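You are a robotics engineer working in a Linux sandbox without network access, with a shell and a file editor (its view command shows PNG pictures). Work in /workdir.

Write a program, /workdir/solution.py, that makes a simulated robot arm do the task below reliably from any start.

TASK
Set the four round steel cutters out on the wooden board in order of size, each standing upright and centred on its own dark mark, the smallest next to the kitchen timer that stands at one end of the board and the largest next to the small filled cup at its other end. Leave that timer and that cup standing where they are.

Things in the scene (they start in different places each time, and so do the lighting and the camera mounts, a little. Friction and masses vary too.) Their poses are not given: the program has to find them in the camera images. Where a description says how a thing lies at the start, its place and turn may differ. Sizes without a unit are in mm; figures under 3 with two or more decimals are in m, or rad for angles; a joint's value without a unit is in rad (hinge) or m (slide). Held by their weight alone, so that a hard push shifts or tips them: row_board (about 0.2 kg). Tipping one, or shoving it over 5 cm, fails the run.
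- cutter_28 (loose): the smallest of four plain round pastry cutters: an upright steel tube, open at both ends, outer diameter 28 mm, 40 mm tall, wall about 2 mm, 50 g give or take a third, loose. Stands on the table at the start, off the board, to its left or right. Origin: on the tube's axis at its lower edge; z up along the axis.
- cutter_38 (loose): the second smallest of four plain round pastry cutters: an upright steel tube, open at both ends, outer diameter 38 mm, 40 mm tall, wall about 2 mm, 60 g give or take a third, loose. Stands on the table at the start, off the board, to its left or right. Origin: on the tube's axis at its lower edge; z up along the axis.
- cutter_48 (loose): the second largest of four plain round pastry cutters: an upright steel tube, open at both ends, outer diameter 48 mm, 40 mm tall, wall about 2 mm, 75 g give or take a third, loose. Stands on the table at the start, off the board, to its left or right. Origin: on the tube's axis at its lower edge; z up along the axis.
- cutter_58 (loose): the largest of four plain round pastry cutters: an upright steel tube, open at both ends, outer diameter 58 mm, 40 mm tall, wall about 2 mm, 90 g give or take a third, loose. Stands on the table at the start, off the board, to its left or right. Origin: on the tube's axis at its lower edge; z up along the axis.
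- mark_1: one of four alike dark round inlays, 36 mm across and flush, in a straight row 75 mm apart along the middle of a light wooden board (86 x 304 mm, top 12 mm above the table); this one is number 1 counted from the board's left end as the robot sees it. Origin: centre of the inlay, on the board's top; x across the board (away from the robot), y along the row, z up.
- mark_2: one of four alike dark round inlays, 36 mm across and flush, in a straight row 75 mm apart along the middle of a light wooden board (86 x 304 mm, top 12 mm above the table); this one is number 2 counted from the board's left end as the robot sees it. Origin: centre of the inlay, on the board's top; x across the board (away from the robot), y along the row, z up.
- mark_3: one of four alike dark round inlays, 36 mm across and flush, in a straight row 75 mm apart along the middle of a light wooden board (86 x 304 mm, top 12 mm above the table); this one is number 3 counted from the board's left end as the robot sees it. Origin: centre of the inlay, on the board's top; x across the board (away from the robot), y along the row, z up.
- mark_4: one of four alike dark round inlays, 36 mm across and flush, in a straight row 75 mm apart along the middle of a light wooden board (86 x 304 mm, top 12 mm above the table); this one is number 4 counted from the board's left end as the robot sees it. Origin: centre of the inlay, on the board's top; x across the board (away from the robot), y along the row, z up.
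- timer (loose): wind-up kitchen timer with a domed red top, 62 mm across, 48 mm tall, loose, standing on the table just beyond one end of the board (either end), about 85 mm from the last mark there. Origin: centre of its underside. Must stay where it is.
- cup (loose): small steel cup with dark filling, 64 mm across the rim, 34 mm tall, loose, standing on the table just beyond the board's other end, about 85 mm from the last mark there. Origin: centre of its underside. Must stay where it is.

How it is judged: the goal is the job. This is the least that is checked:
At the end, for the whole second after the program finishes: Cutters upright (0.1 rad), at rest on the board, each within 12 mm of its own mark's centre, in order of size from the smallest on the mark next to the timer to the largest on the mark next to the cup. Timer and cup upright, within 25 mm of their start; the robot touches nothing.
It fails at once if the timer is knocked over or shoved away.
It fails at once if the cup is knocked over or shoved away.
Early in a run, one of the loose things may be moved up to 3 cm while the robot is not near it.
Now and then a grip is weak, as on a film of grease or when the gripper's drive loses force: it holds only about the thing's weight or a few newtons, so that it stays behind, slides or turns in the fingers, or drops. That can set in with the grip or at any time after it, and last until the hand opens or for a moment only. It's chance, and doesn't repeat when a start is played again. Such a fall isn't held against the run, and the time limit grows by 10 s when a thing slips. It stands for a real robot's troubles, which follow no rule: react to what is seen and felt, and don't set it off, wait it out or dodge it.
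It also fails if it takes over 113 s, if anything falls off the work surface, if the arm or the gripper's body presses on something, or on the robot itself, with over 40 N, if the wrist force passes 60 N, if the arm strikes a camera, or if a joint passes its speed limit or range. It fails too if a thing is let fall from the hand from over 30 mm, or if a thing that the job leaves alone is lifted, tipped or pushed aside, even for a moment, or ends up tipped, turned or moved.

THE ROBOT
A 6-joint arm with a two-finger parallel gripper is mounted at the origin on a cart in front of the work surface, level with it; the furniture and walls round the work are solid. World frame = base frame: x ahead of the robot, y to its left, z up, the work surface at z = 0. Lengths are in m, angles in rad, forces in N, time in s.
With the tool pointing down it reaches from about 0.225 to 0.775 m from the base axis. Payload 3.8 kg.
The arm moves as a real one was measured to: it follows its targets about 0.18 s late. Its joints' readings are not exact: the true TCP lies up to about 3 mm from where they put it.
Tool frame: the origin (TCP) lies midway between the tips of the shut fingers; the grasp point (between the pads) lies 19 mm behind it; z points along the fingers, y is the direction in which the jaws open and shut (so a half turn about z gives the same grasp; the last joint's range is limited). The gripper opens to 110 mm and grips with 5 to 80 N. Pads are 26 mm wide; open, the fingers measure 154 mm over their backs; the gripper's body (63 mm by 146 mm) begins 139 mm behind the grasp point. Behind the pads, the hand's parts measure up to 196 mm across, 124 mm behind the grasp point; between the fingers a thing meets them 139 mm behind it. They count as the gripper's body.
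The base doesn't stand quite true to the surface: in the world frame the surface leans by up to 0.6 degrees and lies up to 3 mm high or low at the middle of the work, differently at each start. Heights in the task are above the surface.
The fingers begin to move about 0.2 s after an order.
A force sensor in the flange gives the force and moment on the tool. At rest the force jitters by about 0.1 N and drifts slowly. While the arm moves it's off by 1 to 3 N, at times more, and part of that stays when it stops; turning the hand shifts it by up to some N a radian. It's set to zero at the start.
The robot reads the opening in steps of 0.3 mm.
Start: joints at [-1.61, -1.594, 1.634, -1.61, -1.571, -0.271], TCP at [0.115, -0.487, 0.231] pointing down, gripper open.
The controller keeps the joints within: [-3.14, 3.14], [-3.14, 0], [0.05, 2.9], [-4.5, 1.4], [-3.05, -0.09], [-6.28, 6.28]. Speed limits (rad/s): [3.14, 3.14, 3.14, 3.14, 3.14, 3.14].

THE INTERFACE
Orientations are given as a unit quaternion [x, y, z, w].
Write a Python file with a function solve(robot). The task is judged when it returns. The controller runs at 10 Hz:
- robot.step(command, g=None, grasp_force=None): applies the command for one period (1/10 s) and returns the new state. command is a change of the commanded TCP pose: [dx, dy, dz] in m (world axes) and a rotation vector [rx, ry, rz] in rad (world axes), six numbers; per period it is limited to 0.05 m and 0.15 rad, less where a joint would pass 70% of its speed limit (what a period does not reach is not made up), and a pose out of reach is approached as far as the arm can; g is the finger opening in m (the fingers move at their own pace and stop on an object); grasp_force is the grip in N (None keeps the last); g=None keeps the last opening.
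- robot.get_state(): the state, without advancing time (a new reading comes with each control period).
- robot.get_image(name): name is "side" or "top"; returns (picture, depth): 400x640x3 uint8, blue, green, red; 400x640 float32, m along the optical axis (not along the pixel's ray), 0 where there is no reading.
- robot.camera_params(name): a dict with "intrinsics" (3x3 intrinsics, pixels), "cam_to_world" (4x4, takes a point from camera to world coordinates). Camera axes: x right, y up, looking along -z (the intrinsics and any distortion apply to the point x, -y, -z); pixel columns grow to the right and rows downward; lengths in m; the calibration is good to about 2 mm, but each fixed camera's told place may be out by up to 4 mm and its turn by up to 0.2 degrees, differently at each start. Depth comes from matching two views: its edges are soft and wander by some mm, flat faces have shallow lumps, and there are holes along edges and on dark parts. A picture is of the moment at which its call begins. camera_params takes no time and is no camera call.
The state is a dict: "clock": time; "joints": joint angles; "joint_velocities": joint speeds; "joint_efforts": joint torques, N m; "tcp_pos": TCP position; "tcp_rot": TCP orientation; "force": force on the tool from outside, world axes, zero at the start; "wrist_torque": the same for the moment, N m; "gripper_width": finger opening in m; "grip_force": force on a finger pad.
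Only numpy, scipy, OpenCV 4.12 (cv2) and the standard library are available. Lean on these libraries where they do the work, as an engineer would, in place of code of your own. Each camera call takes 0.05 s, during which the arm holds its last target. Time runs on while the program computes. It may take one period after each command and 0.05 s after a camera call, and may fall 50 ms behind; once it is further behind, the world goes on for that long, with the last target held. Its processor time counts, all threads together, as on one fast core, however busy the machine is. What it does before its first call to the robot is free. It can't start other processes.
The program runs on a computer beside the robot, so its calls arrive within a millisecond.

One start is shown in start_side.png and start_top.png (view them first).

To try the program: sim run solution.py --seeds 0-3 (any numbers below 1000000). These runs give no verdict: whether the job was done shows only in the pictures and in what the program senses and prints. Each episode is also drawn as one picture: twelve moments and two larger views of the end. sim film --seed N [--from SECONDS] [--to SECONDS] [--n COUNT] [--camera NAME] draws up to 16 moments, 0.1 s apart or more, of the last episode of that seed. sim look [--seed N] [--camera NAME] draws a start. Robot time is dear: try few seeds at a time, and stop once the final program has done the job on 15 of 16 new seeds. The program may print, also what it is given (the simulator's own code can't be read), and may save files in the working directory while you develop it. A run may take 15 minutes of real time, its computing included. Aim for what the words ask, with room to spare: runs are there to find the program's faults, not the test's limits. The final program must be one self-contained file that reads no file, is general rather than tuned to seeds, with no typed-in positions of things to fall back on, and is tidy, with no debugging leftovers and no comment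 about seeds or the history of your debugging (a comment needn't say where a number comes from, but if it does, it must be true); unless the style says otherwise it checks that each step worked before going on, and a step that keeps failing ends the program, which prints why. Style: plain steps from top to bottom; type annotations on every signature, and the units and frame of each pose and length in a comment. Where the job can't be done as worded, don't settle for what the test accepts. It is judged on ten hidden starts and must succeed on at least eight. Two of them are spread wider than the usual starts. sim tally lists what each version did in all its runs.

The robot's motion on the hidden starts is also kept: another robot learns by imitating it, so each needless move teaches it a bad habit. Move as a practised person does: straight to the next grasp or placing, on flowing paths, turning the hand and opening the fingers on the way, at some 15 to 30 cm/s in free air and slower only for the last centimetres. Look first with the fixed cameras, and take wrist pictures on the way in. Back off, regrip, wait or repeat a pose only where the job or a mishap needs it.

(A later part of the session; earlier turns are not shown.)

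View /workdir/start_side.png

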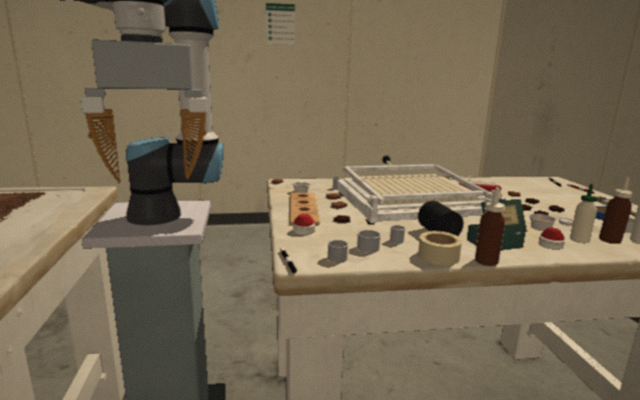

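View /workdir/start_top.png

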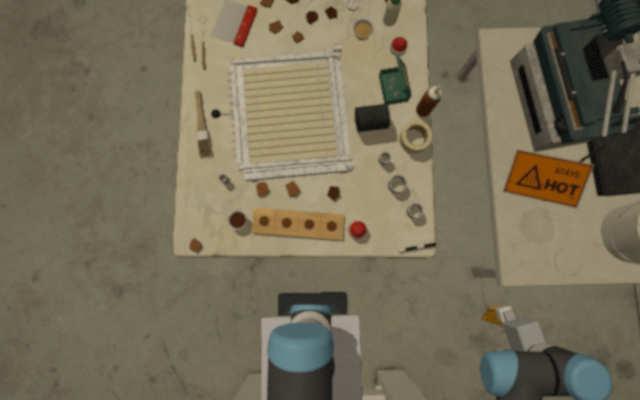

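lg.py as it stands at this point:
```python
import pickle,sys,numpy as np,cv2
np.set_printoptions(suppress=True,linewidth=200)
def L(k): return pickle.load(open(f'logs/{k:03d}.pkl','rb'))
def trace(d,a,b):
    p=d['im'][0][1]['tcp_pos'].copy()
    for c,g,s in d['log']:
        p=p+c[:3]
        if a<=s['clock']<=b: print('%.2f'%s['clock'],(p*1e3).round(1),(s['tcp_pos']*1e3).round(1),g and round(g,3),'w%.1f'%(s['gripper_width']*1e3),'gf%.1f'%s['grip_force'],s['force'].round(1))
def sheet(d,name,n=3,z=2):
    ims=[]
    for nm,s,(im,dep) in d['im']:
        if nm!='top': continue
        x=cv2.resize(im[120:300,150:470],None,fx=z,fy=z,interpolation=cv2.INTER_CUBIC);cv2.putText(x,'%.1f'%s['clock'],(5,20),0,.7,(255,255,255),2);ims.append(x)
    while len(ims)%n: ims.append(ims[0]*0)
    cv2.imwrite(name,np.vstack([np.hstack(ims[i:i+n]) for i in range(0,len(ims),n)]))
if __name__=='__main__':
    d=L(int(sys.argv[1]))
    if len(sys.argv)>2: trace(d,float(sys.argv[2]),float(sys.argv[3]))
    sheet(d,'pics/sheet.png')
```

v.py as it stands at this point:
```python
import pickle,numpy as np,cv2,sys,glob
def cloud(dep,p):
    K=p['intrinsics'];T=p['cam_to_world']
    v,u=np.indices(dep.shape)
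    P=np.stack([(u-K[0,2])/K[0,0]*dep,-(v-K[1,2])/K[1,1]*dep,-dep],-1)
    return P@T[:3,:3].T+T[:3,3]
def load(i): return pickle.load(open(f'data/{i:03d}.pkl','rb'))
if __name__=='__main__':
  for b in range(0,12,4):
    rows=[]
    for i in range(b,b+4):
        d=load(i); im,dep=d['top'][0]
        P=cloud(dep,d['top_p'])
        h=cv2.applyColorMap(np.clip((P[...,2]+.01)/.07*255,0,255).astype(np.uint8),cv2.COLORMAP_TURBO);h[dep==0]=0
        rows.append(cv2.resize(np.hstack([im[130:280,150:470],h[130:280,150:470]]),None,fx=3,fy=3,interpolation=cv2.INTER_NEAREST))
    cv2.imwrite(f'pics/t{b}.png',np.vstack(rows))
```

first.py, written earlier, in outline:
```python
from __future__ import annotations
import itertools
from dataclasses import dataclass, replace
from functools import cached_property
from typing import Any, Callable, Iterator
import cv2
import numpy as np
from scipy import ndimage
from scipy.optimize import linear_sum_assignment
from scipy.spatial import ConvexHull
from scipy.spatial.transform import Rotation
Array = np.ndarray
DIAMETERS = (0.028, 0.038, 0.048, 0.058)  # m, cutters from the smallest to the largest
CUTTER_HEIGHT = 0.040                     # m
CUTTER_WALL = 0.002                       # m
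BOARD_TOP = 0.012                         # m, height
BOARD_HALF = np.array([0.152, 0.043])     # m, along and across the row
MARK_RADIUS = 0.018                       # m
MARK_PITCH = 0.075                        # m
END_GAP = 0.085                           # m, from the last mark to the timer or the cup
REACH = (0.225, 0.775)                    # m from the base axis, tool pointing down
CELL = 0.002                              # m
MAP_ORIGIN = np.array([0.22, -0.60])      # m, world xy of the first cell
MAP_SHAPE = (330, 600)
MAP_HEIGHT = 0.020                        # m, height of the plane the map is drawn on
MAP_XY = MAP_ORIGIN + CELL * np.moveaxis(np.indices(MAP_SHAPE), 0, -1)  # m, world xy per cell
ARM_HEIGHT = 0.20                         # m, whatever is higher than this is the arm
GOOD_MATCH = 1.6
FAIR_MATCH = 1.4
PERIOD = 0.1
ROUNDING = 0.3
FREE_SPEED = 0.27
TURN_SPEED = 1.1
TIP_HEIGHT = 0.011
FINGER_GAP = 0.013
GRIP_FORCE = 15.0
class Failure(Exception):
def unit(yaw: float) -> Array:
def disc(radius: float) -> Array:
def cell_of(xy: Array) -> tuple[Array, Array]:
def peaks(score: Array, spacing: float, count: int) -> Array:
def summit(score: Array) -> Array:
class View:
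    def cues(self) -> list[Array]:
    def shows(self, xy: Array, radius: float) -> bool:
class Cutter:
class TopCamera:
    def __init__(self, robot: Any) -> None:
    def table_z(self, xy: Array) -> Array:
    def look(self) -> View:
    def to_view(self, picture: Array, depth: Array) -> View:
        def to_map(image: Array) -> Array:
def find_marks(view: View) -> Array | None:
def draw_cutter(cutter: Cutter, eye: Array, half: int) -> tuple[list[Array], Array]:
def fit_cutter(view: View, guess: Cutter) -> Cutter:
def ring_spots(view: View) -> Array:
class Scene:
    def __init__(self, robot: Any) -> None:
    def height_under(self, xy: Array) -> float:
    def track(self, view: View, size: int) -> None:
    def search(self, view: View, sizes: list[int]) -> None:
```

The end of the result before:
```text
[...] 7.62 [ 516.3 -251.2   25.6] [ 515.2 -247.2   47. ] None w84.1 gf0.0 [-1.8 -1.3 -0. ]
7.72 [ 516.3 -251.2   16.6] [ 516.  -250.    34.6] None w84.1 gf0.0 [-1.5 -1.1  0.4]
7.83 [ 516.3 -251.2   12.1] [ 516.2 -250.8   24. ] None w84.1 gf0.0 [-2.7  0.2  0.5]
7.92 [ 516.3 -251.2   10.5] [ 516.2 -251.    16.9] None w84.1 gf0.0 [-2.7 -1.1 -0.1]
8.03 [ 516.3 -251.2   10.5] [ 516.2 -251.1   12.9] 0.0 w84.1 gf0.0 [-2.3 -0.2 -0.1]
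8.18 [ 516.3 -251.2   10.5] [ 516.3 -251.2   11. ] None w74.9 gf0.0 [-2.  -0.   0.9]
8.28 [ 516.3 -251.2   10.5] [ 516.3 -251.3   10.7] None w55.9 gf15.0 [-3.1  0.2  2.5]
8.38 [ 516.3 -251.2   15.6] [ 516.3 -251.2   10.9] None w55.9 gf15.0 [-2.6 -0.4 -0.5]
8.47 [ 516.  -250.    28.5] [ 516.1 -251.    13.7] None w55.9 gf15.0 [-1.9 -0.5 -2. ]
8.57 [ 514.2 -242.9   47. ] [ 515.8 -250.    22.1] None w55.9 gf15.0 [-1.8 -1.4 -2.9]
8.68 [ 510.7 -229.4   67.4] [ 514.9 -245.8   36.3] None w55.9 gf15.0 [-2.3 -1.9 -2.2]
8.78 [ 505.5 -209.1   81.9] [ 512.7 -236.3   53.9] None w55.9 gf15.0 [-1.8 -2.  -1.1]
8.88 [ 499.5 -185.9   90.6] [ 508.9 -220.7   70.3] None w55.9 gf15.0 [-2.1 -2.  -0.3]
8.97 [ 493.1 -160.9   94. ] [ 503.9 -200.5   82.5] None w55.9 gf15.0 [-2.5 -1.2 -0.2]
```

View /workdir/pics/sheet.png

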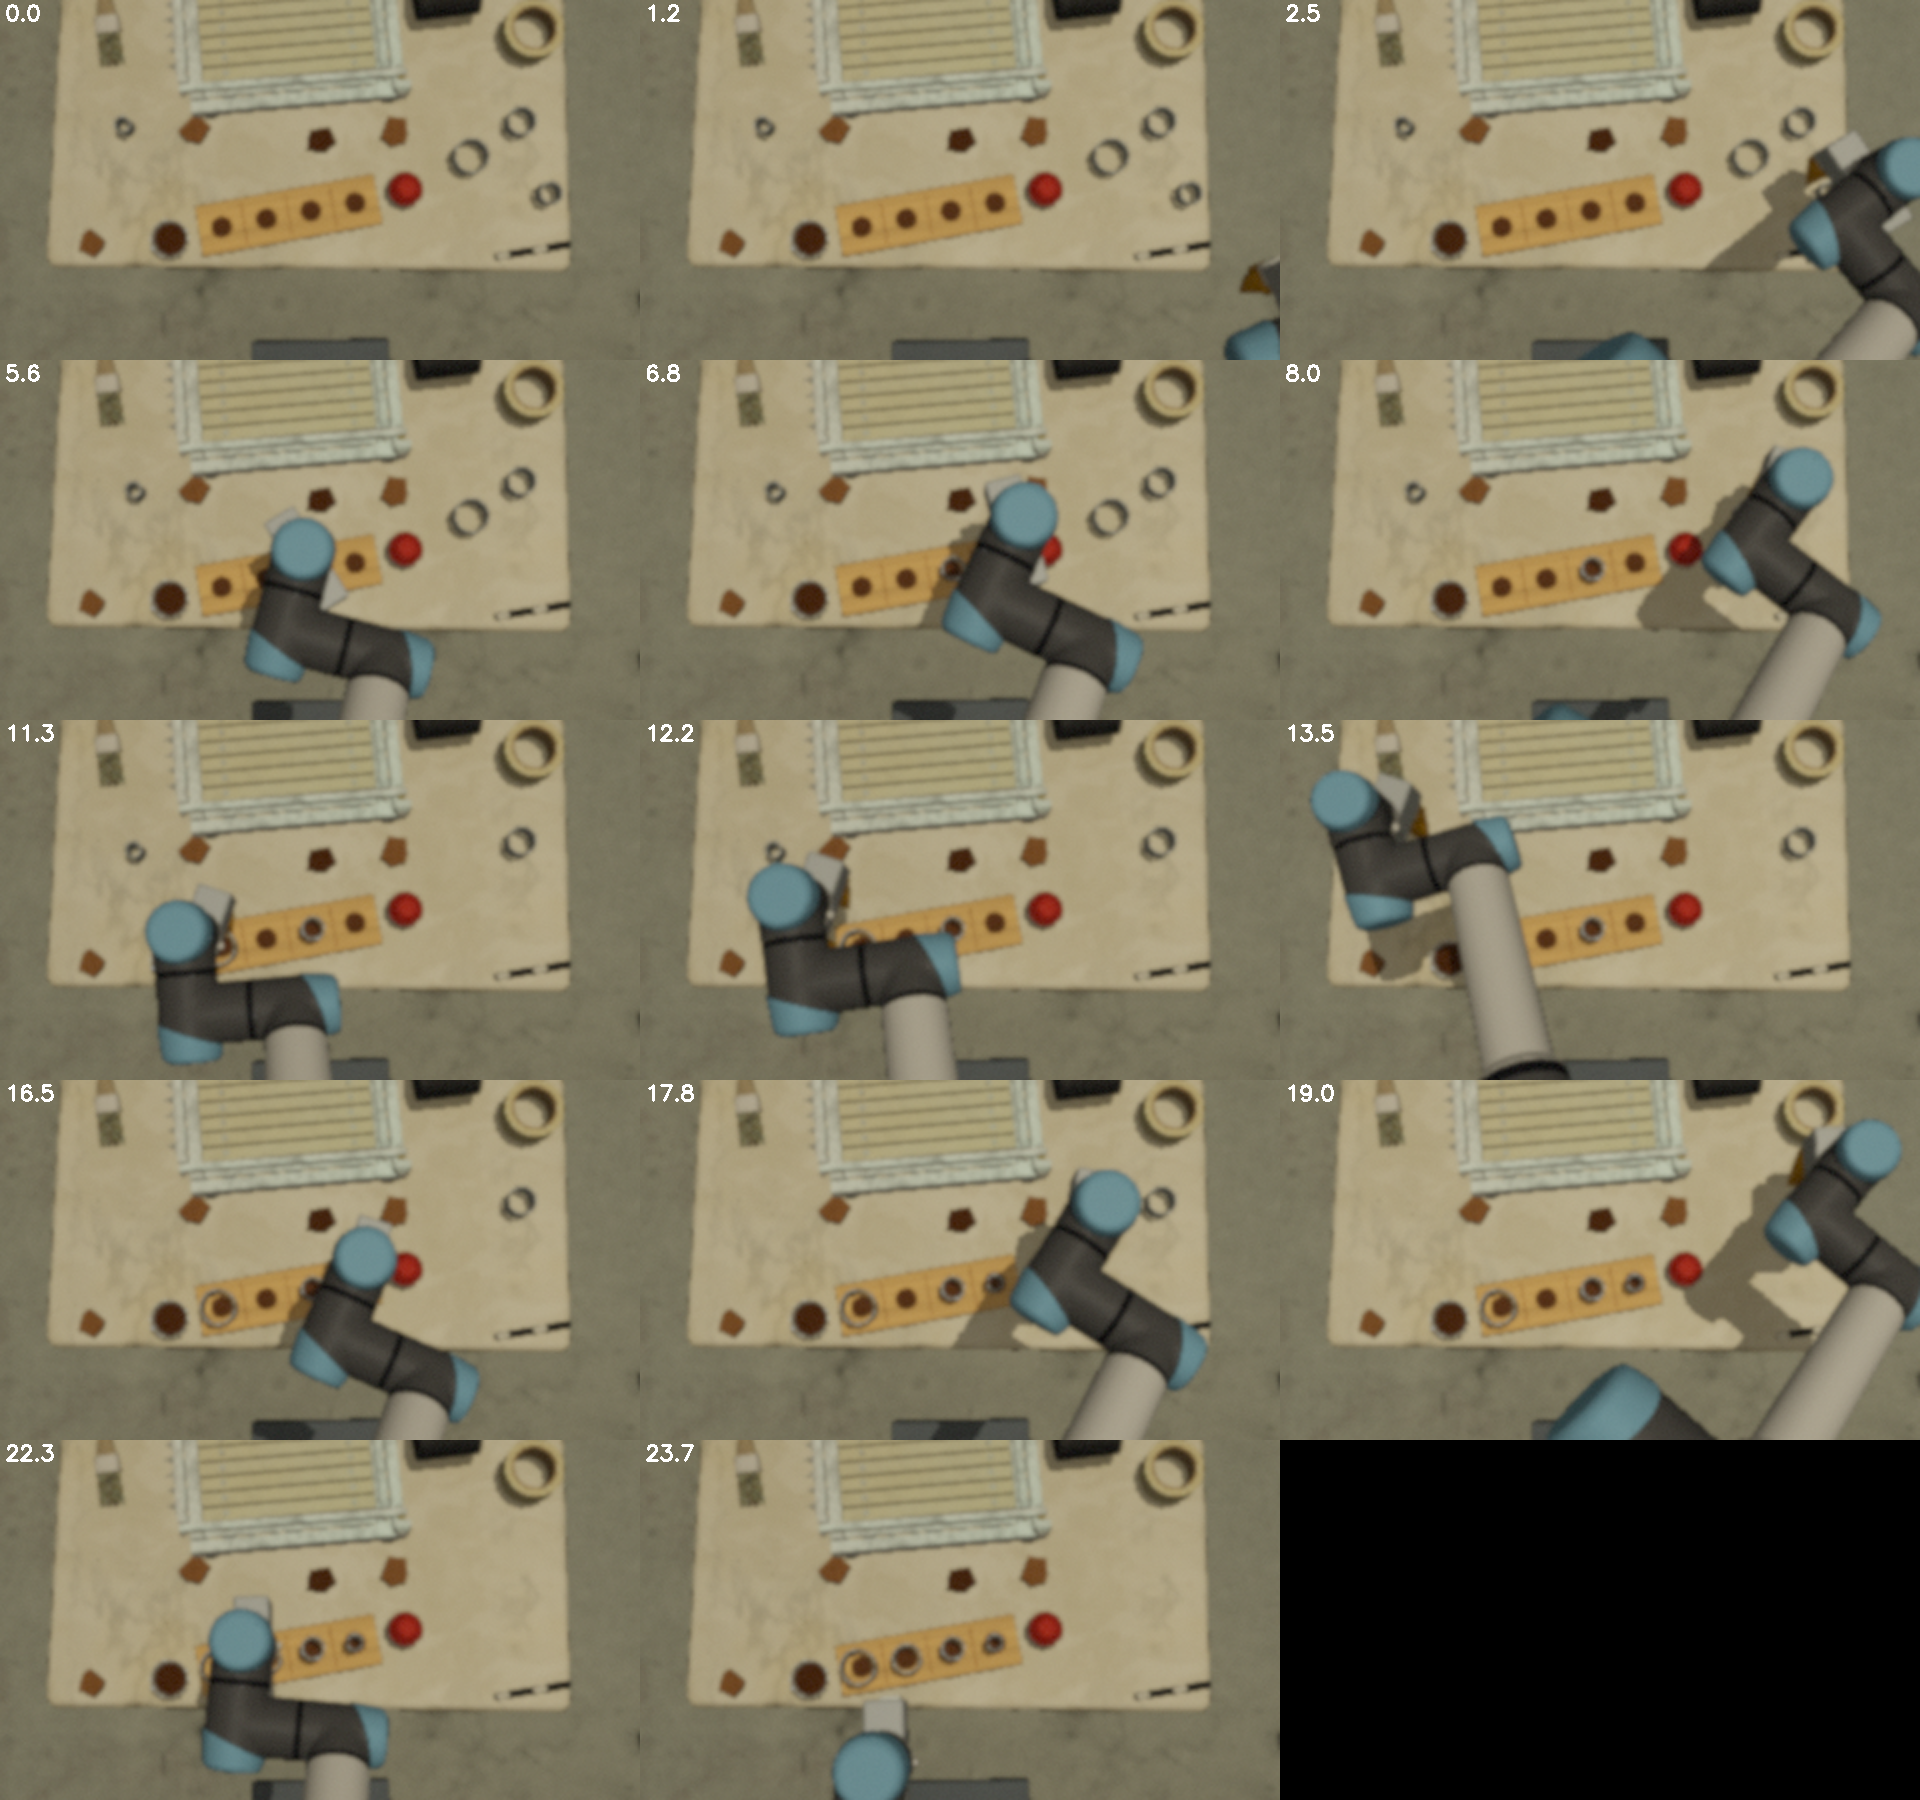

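```bash
cd /workdir; cat > t3.py <<'E'
from lg import *
from v import cloud
import first as F
from scipy.spatial.transform import Rotation as Ro
for k in range(3):
    d=L(k);p=d['top_p'];K=p['intrinsics'];T=p['cam_to_world'];eye=T[:3,3];M=K@np.diag([1,-1,-1])@T[:3,:3].T
    print('log',k)
    for n,s,(im,dep) in d['im'][1:]:
        c=s['tcp_pos']+[0,0,.45];u=M@(c-eye);u=u[:2]/u[2]
        f=im.astype(float)+1;b=(f[...,0]-f[...,2])
        V,U=np.indices(dep.shape);near=np.hypot(U-u[0],V-u[1])<28
        m=(b>.5*np.percentile(b[near],85))&near
        nl,lab,st,ce=cv2.connectedComponentsWithStats(m.astype(np.uint8));j=1+st[1:,4].argmax();uv=ce[j]
        z=np.median(cloud(dep,p)[np.hypot(U-uv[0],V-uv[1])<6][:,2])-s['tcp_pos'][2]
        r=np.linalg.inv(M)@[*uv,1]
        print('%.1f'%s['clock'],s['tcp_pos'].round(3),st[j,4],'top %.4f'%z,*[((eye+r*(s['tcp_pos'][2]+h-eye[2])/r[2]-s['tcp_pos'])[:2]*1e3).round(1) for h in (.44,.45,.46)])
E
python3 t3.py
```

```text
log 0
1.2 [ 0.274 -0.437  0.154] 651 top 0.3930 [-0.6 24.6] [ 0.1 30.1] [ 0.9 35.6]
2.5 [ 0.453 -0.379  0.013] 689 top 0.3933 [-10.5  26.6] [-11.8  30.5] [-13.   34.5]
5.6 [0.435 0.015 0.022] 717 top 0.3938 [-12.1   3.1] [-13.2   2.9] [-14.2   2.6]
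6.8 [ 0.464 -0.078  0.08 ] 809 top 0.3936 [-13.5   9.9] [-15.   10.7] [-16.4  11.5]
8.0 [ 0.516 -0.251  0.013] 682 top 0.3923 [-15.8  20.9] [-17.7  23.4] [-19.6  26. ]
11.3 [0.411 0.163 0.023] 768 top 0.3950 [-10.1  -9.3] [-10.8 -11. ] [-11.6 -12.8]
12.2 [0.446 0.193 0.078] 859 top 0.3943 [-12.1 -12. ] [-13.3 -14.2] [-14.6 -16.4]
13.5 [0.571 0.304 0.013] 722 top 0.3935 [-18.4 -17.3] [-20.9 -20.5] [-23.4 -23.8]
16.5 [ 0.447 -0.06   0.023] 718 top 0.3939 [-13.3   8.5] [-14.5   9.1] [-15.7   9.7]
17.8 [ 0.499 -0.172  0.079] 797 top 0.3927 [-15.5  16.1] [-17.4  18. ] [-19.2  19.8]
19.0 [ 0.574 -0.336  0.012] 663 top 0.3915 [-18.1  23.9] [-20.6  27.4] [-23.2  30.9]
22.3 [0.423 0.089 0.022] 747 top 0.3938 [-11.1  -3.2] [-12.1  -4.2] [-13.   -5.2]
23.7 [0.279 0.089 0.139] 1128 top 0.3944 [ 0.1 -4.5] [ 0.8 -5.6] [ 1.4 -6.8]
log 1
1.2 [ 0.303 -0.455  0.144] 706 top 0.3997 [ 0.1 22.8] [ 0.3 28.5] [ 0.5 34.2]
2.6 [ 0.473 -0.424  0.009] 719 top 0.3988 [-8.6 26.1] [-10.2  30.5] [-11.8  35. ]
5.7 [ 0.467 -0.038  0.022] 731 top 0.4002 [-10.3   3.8] [-11.9   4.2] [-13.4   4.6]
6.3 [ 0.468 -0.039  0.047] 768 top 0.4004 [-9.5  3.8] [-11.1   4.2] [-12.7   4.6]
8.2 [ 0.579 -0.141  0.012] 680 top 0.4011 [-16.    9.6] [-18.8  11.1] [-21.5  12.6]
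10.8 [0.451 0.035 0.022] 736 top 0.4003 [-9.3 -1.7] [-10.7  -2.1] [-12.1  -2.5]
12.1 [ 0.501 -0.078  0.083] 818 top 0.3994 [-12.2   6.7] [-14.3   7.6] [-16.4   8.5]
13.4 [ 0.578 -0.254  0.011] 688 top 0.3992 [-15.7  16.9] [-18.5  19.6] [-21.2  22.2]
16.6 [0.434 0.108 0.023] 748 top 0.4002 [-8.  -7.4] [-9.2 -8.6] [-10.5  -9.7]
17.5 [0.448 0.13  0.078] 850 top 0.3997 [-8.5 -8.9] [-10.  -10.4] [-11.5 -11.9]
19.2 [0.537 0.271 0.014] 698 top 0.4000 [-11.9 -17.8] [-14.2 -20.6] [-16.6 -23.5]
21.6 [0.418 0.182 0.023] 759 top 0.4001 [ -6.8 -12. ] [ -7.8 -13.9] [ -8.9 -15.8]
23.1 [0.277 0.182 0.138] 1131 top 0.4002 [  3.8 -13.4] [  4.3 -15.6] [  4.7 -17.8]
log 2
1.5 [ 0.355 -0.436  0.134] 756 top 0.3980 [-2.9 23.2] [-3.6 28.1] [-4.2 33.1]
2.7 [ 0.525 -0.398  0.011] 702 top 0.3970 [-11.9  24. ] [-14.2  27.9] [-16.6  31.7]
5.6 [ 0.534 -0.072  0.022] 663 top 0.3998 [-14.4   5.3] [-16.8   5.9] [-19.2   6.4]
6.6 [ 0.532 -0.118  0.077] 748 top 0.3987 [-14.8   9.1] [-17.4  10.2] [-20.   11.2]
7.8 [ 0.602 -0.273  0.012] 664 top 0.3982 [-16.4  16.9] [-19.6  19.5] [-22.7  22.1]
11.1 [0.478 0.146 0.023] 674 top 0.3998 [-11.1  -9.2] [-13.  -10.9] [-14.8 -12.6]
11.9 [0.484 0.164 0.074] 750 top 0.3982 [-11.3 -11.4] [-13.4 -13.4] [-15.4 -15.4]
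13.4 [0.548 0.329 0.017] 663 top 0.3984 [-12.3 -19.2] [-14.9 -22.9] [-17.5 -26.5]
16.2 [0.516 0.001 0.023] 661 top 0.3996 [-13.6   0.4] [-15.8   0.1] [-18.   -0.1]
17.2 [ 0.51  -0.045  0.077] 740 top 0.3991 [-13.5   4. ] [-15.8   4.3] [-18.1   4.6]
18.4 [ 0.485 -0.224  0.012] 683 top 0.3983 [-10.3  14.5] [-12.2  16.6] [-14.1  18.7]
21.4 [0.497 0.073 0.023] 669 top 0.3994 [-12.3  -4.5] [-14.3  -5.5] [-16.3  -6.4]
23.1 [0.276 0.073 0.138] 1005 top 0.3979 [ 1.7 -5. ] [ 2.  -6.1] [ 2.3 -7.3]
```

```bash
cd /workdir; sed -i 's/(.44,.45,.46)/(.38,.385,.39)/; s/\[0,0,.45\]/[0,0,.39]/' t3.py; python3 t3.py
```

```text
log 0
1.2 [ 0.274 -0.437  0.154] 1119 top 0.3930 [-3.  5.] [-2.6  7.6] [-2.2 10.3]
2.5 [ 0.453 -0.379  0.013] 727 top 0.3933 [-3.3  4.6] [-3.9  6.6] [-4.6  8.5]
5.6 [0.435 0.015 0.022] 717 top 0.3938 [-5.8  4.5] [-6.3  4.3] [-6.9  4.2]
6.8 [ 0.464 -0.078  0.08 ] 809 top 0.3936 [-4.7  5. ] [-5.5  5.4] [-6.2  5.8]
8.0 [ 0.516 -0.251  0.013] 682 top 0.3923 [-4.3  5.4] [-5.2  6.7] [-6.2  8. ]
11.3 [0.411 0.163 0.023] 768 top 0.3950 [-5.3  1.4] [-5.7  0.5] [-6.1 -0.4]
12.2 [0.446 0.193 0.078] 859 top 0.3943 [-4.5  1.4] [-5.2  0.3] [-5.8 -0.8]
13.5 [0.571 0.304 0.013] 722 top 0.3935 [-3.4  2.3] [-4.6  0.7] [-5.9 -1. ]
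16.5 [ 0.447 -0.06   0.023] 718 top 0.3939 [-6.2  5.2] [-6.8  5.5] [-7.4  5.8]
17.8 [ 0.499 -0.172  0.079] 797 top 0.3927 [-4.3  4.8] [-5.2  5.8] [-6.1  6.7]
19.0 [ 0.574 -0.336  0.012] 698 top 0.3916 [-3.7  4.4] [-5.   6.2] [-6.2  7.9]
22.3 [0.423 0.089 0.022] 747 top 0.3938 [-5.6  2.8] [-6.1  2.3] [-6.5  1.8]
23.7 [0.279 0.089 0.139] 1128 top 0.3944 [-4.   2.3] [-3.7  1.8] [-3.3  1.2]
log 1
1.2 [ 0.303 -0.455  0.144] 1141 top 0.4001 [1.  1.2] [1.1 4. ] [1.1 6.8]
2.6 [ 0.473 -0.424  0.009] 758 top 0.3989 [1.1 1.1] [0.2 3.3] [-0.6  5.5]
5.7 [ 0.467 -0.038  0.022] 731 top 0.4002 [-0.8  1.4] [-1.6  1.6] [-2.4  1.8]
6.3 [ 0.468 -0.039  0.047] 768 top 0.4004 [0.4 1.3] [-0.4  1.5] [-1.2  1.7]
8.2 [ 0.579 -0.141  0.012] 680 top 0.4011 [0.5 0.6] [-0.9  1.4] [-2.2  2.1]
10.8 [0.451 0.035 0.022] 736 top 0.4003 [-0.9  0.5] [-1.6  0.3] [-2.3  0.1]
12.1 [ 0.501 -0.078  0.083] 818 top 0.3994 [0.3 1.4] [-0.7  1.8] [-1.8  2.3]
13.4 [ 0.578 -0.254  0.011] 688 top 0.3992 [0.7 0.9] [-0.6  2.3] [-2.   3.6]
16.6 [0.434 0.108 0.023] 748 top 0.4002 [-0.6 -0.6] [-1.2 -1.2] [-1.8 -1.8]
17.5 [0.448 0.13  0.078] 850 top 0.3997 [ 0.3 -0.2] [-0.4 -0.9] [-1.2 -1.6]
19.2 [0.537 0.271 0.014] 698 top 0.4000 [ 2.1 -0.8] [ 0.9 -2.2] [-0.3 -3.6]
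21.6 [0.418 0.182 0.023] 759 top 0.4001 [-0.4 -0.5] [-1.  -1.4] [-1.5 -2.4]
23.1 [0.277 0.182 0.138] 1144 top 0.4002 [ 1.1 -0.6] [ 1.4 -1.7] [ 1.6 -2.8]
log 2
1.5 [ 0.355 -0.436  0.134] 998 top 0.3984 [0.9 1.3] [0.6 3.8] [0.3 6.2]
2.7 [ 0.525 -0.398  0.011] 705 top 0.3970 [1.9 0.8] [0.8 2.7] [-0.4  4.7]
5.6 [ 0.534 -0.072  0.022] 663 top 0.3998 [0.2 2.2] [-1.   2.4] [-2.2  2.7]
6.6 [ 0.532 -0.118  0.077] 748 top 0.3987 [0.5 2.8] [-0.8  3.3] [-2.1  3.8]
7.8 [ 0.602 -0.273  0.012] 664 top 0.3982 [2.3 1.2] [0.7 2.5] [-0.9  3.8]
11.1 [0.478 0.146 0.023] 674 top 0.3998 [-0.1  1.2] [-1.   0.4] [-2.  -0.5]
11.9 [0.484 0.164 0.074] 750 top 0.3982 [0.8 0.7] [-0.3 -0.3] [-1.3 -1.3]
13.4 [0.548 0.329 0.017] 663 top 0.3984 [3.2 2.6] [1.9 0.7] [ 0.6 -1.1]
16.2 [0.516 0.001 0.023] 661 top 0.3996 [-0.2  1.7] [-1.3  1.6] [-2.4  1.5]
17.2 [ 0.51  -0.045  0.077] 740 top 0.3991 [0.3 2.5] [-0.8  2.6] [-2.   2.7]
18.4 [ 0.485 -0.224  0.012] 683 top 0.3983 [1.1 2. ] [0.1 3.1] [-0.8  4.1]
21.4 [0.497 0.073 0.023] 669 top 0.3994 [-0.1  1.4] [-1.1  0.9] [-2.1  0.4]
23.1 [0.276 0.073 0.138] 1005 top 0.3979 [-0.1  1.7] [0.  1.1] [0.2 0.5]
```

```bash
cd /workdir; cat > t4.py <<'E'
from lg import *
import first as F
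from first import *
class R:
    def __init__(s,d): s.d=d;s.k=0
    def camera_params(s,n): return s.d[n+'_p']
    def get_state(s): return s.d['im'][s.k][1]
    def get_image(s,n): return s.d['im'][s.k][2]
if __name__=='__main__':
  rows=[]
  for k in range(3):
    d=L(k);r=R(d);sc=Scene(r);r.k=-1;v=sc.camera.look();row=[]
    for size in range(4):
        i,j=cell_of(sc.marks[size]);centre=MAP_XY[i,j]
        models,mask=draw_cutter(Cutter(size,centre,.012),v.eye,26)
        c=v.colour;kk=np.median((c[...,0]/c[...,2])[i-18:i+19,j-18:j+19]);be=c[...,0]-kk*c[...,2]
        out=[]
        for cue,model in ((v.cues[0],models[0]),(v.cues[2],models[2]),(v.cues[2],models[1]),(be,models[1]),(be,models[2])):
            patch=cue[i-31:i+32,j-31:j+32];w=np.lib.stride_tricks.sliding_window_view(patch,mask.shape)[:,:,mask];w=w-w.mean(2,keepdims=True);p=model[mask]-model[mask].mean()
            m=w@p/np.linalg.norm(w,axis=2)/np.linalg.norm(p)
            out.append('%.2f %-12s'%(m.max(),((centre+CELL*(summit(m)-5)-sc.marks[size])*1e3).round(1)))
        print(k,size,*out)
        n=lambda a:cv2.cvtColor(cv2.normalize(a,None,0,255,cv2.NORM_MINMAX).astype(np.uint8),cv2.COLOR_GRAY2BGR)
        sl=np.s_[i-26:i+27,j-26:j+27]
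        row+=[np.clip(c[sl]*1.3,0,255).astype(np.uint8),n(be[sl]),n(models[1])]
    rows.append(np.hstack(row))
  cv2.imwrite('pics/b.png',cv2.resize(np.vstack(rows),None,fx=3,fy=3,interpolation=cv2.INTER_CUBIC))
E
python3 t4.py
```

View /workdir/pics/b.png

```text
0 0 0.82 [-4.9  0.8]  0.87 [-2.8  2.4]  0.89 [-1.6  1.8]  0.94 [-1.1  1.7]  0.91 [-2.3  2.1] 
0 1 0.88 [ 0.  -4.1]  0.79 [ 1.1 -3.8]  0.79 [ 2.3 -3.6]  0.86 [ 2.7 -3.9]  0.90 [ 1.6 -4.1] 
0 2 0.83 [-1.7 -3.9]  0.79 [-2.5 -3.5]  0.81 [-1.5 -2.4]  0.92 [-0.9 -2.4]  0.92 [-1.9 -3.3] 
0 3 0.83 [-1.2  1.4]  0.73 [-2.3  1.2]  0.71 [-1.5  3.1]  0.68 [-1.2  2.7]  0.74 [-1.9  0.8] 
1 0 0.91 [0.9 0. ]    0.89 [ 2.2 -1. ]  0.89 [ 3.8 -1.4]  0.90 [ 4.3 -1.3]  0.94 [ 2.8 -0.8] 
1 1 0.84 [ 2.  -2.8]  0.83 [ 3.7 -2.1]  0.82 [ 5.1 -1.7]  0.93 [ 5.4 -1.4]  0.94 [ 4.  -1.7] 
1 2 0.88 [5.7 0.2]    0.77 [ 5.2 -0.7]  0.77 [6.5 0.3]    0.84 [6.  0.7]    0.86 [ 5.1 -0.3] 
1 3 0.83 [-3.2 -0.6]  0.74 [ 0.6 -0.2]  0.74 [1.6 1.9]    0.78 [1.6 2.2]    0.82 [0.7 0.2]   
2 0 0.92 [ 5.2 -2.4]  0.85 [ 2.6 -0.1]  0.88 [ 5.3 -0.6]  0.95 [ 5.9 -0.4]  0.92 [3.4 0.2]   
2 1 0.91 [ 2.3 -4.8]  0.80 [ 3.7 -3.1]  0.80 [ 5.9 -2.9]  0.86 [ 6.1 -2.4]  0.89 [ 4.  -2.6] 
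2 2 0.88 [ 4.1 -0.1]  0.76 [ 4.2 -1.8]  0.73 [ 6.1 -0.9]  0.75 [ 5.7 -0.5]  0.84 [ 4.1 -1.3] 
2 3 0.84 [ 0.9 -2.9]  0.72 [ 3.7 -0.8]  0.69 [5.8 0.9]    0.63 [5.5 1.2]    0.72 [ 3.6 -0.3]
```

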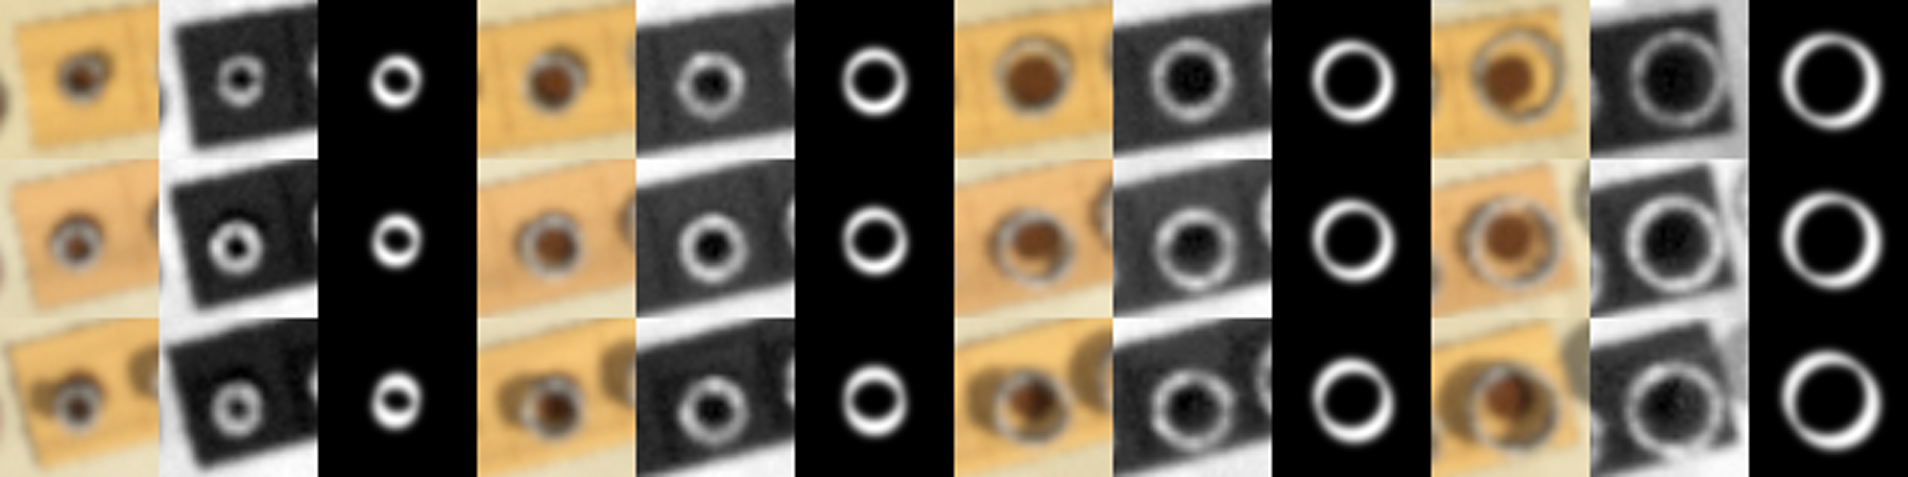

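```bash
cd /workdir; cat > t5.py <<'E'
from lg import *
for k in map(int,sys.argv[1:]):
    d=L(k);lg=d['log']
    for i in range(6,len(lg)):
        if lg[i][1] and lg[i][1]>.02 and lg[i-1][2]['grip_force']>5:
            z=np.cumsum([c[2] for c,_,_ in lg])[i]+d['im'][0][1]['tcp_pos'][2]
            print(k,'%.1f'%lg[i][2]['clock'],' '.join('%.1f/%.0f'%((s['tcp_pos'][2]-z)*1e3,s['force'][2]) for _,_,s in lg[i-7:i+3]))
E
python3 t5.py 0 1 2
```

```text
0 5.6 20.2/-1 11.7/-1 6.0/-1 2.7/-0 1.0/6 0.8/12 0.7/13 0.7/14 0.1/1 0.0/1
0 11.3 17.4/-1 9.6/-1 4.7/-1 1.9/-1 1.0/12 0.8/14 0.8/15 0.8/15 0.4/-0 0.0/0
0 16.5 23.1/-1 13.2/-1 6.7/-0 3.1/-1 1.8/21 1.6/26 1.5/28 1.4/28 0.8/0 0.1/0
0 22.3 25.8/-0 15.3/-1 8.1/-1 3.8/-0 1.4/-1 0.8/10 0.7/12 0.6/13 0.4/-0 0.0/0
1 5.7 19.0/-1 10.6/-1 5.3/-1 2.3/-1 1.2/12 1.0/14 0.9/16 0.9/16 0.5/-1 0.1/-0
1 10.8 23.3/-0 13.5/-2 7.0/-1 3.2/-1 1.5/13 1.2/18 1.1/19 1.0/20 0.6/-0 0.1/-0
1 16.6 17.0/-1 9.1/-1 4.4/-1 1.8/5 1.2/16 1.0/19 1.0/18 0.9/19 0.5/-0 0.0/-0
1 21.6 20.1/-3 11.3/-1 5.6/-1 2.4/-1 1.5/16 1.3/21 1.2/22 1.2/23 0.6/-0 0.1/0
2 5.6 18.0/-1 9.9/-1 4.9/-0 2.0/-1 1.2/12 1.1/14 1.0/15 1.0/16 0.6/0 0.1/1
2 11.1 21.9/-0 13.0/-1 6.9/-1 3.1/-0 1.6/15 1.4/20 1.3/21 1.3/21 0.7/0 0.1/0
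2 16.2 17.3/-1 9.5/-0 4.7/-1 2.1/12 1.7/19 1.5/22 1.4/23 1.4/23 0.8/-0 0.1/0
2 21.4 18.8/-2 10.3/-1 5.1/-1 2.1/-1 1.3/13 1.1/16 1.1/17 1.1/18 0.6/-0 0.1/0
```

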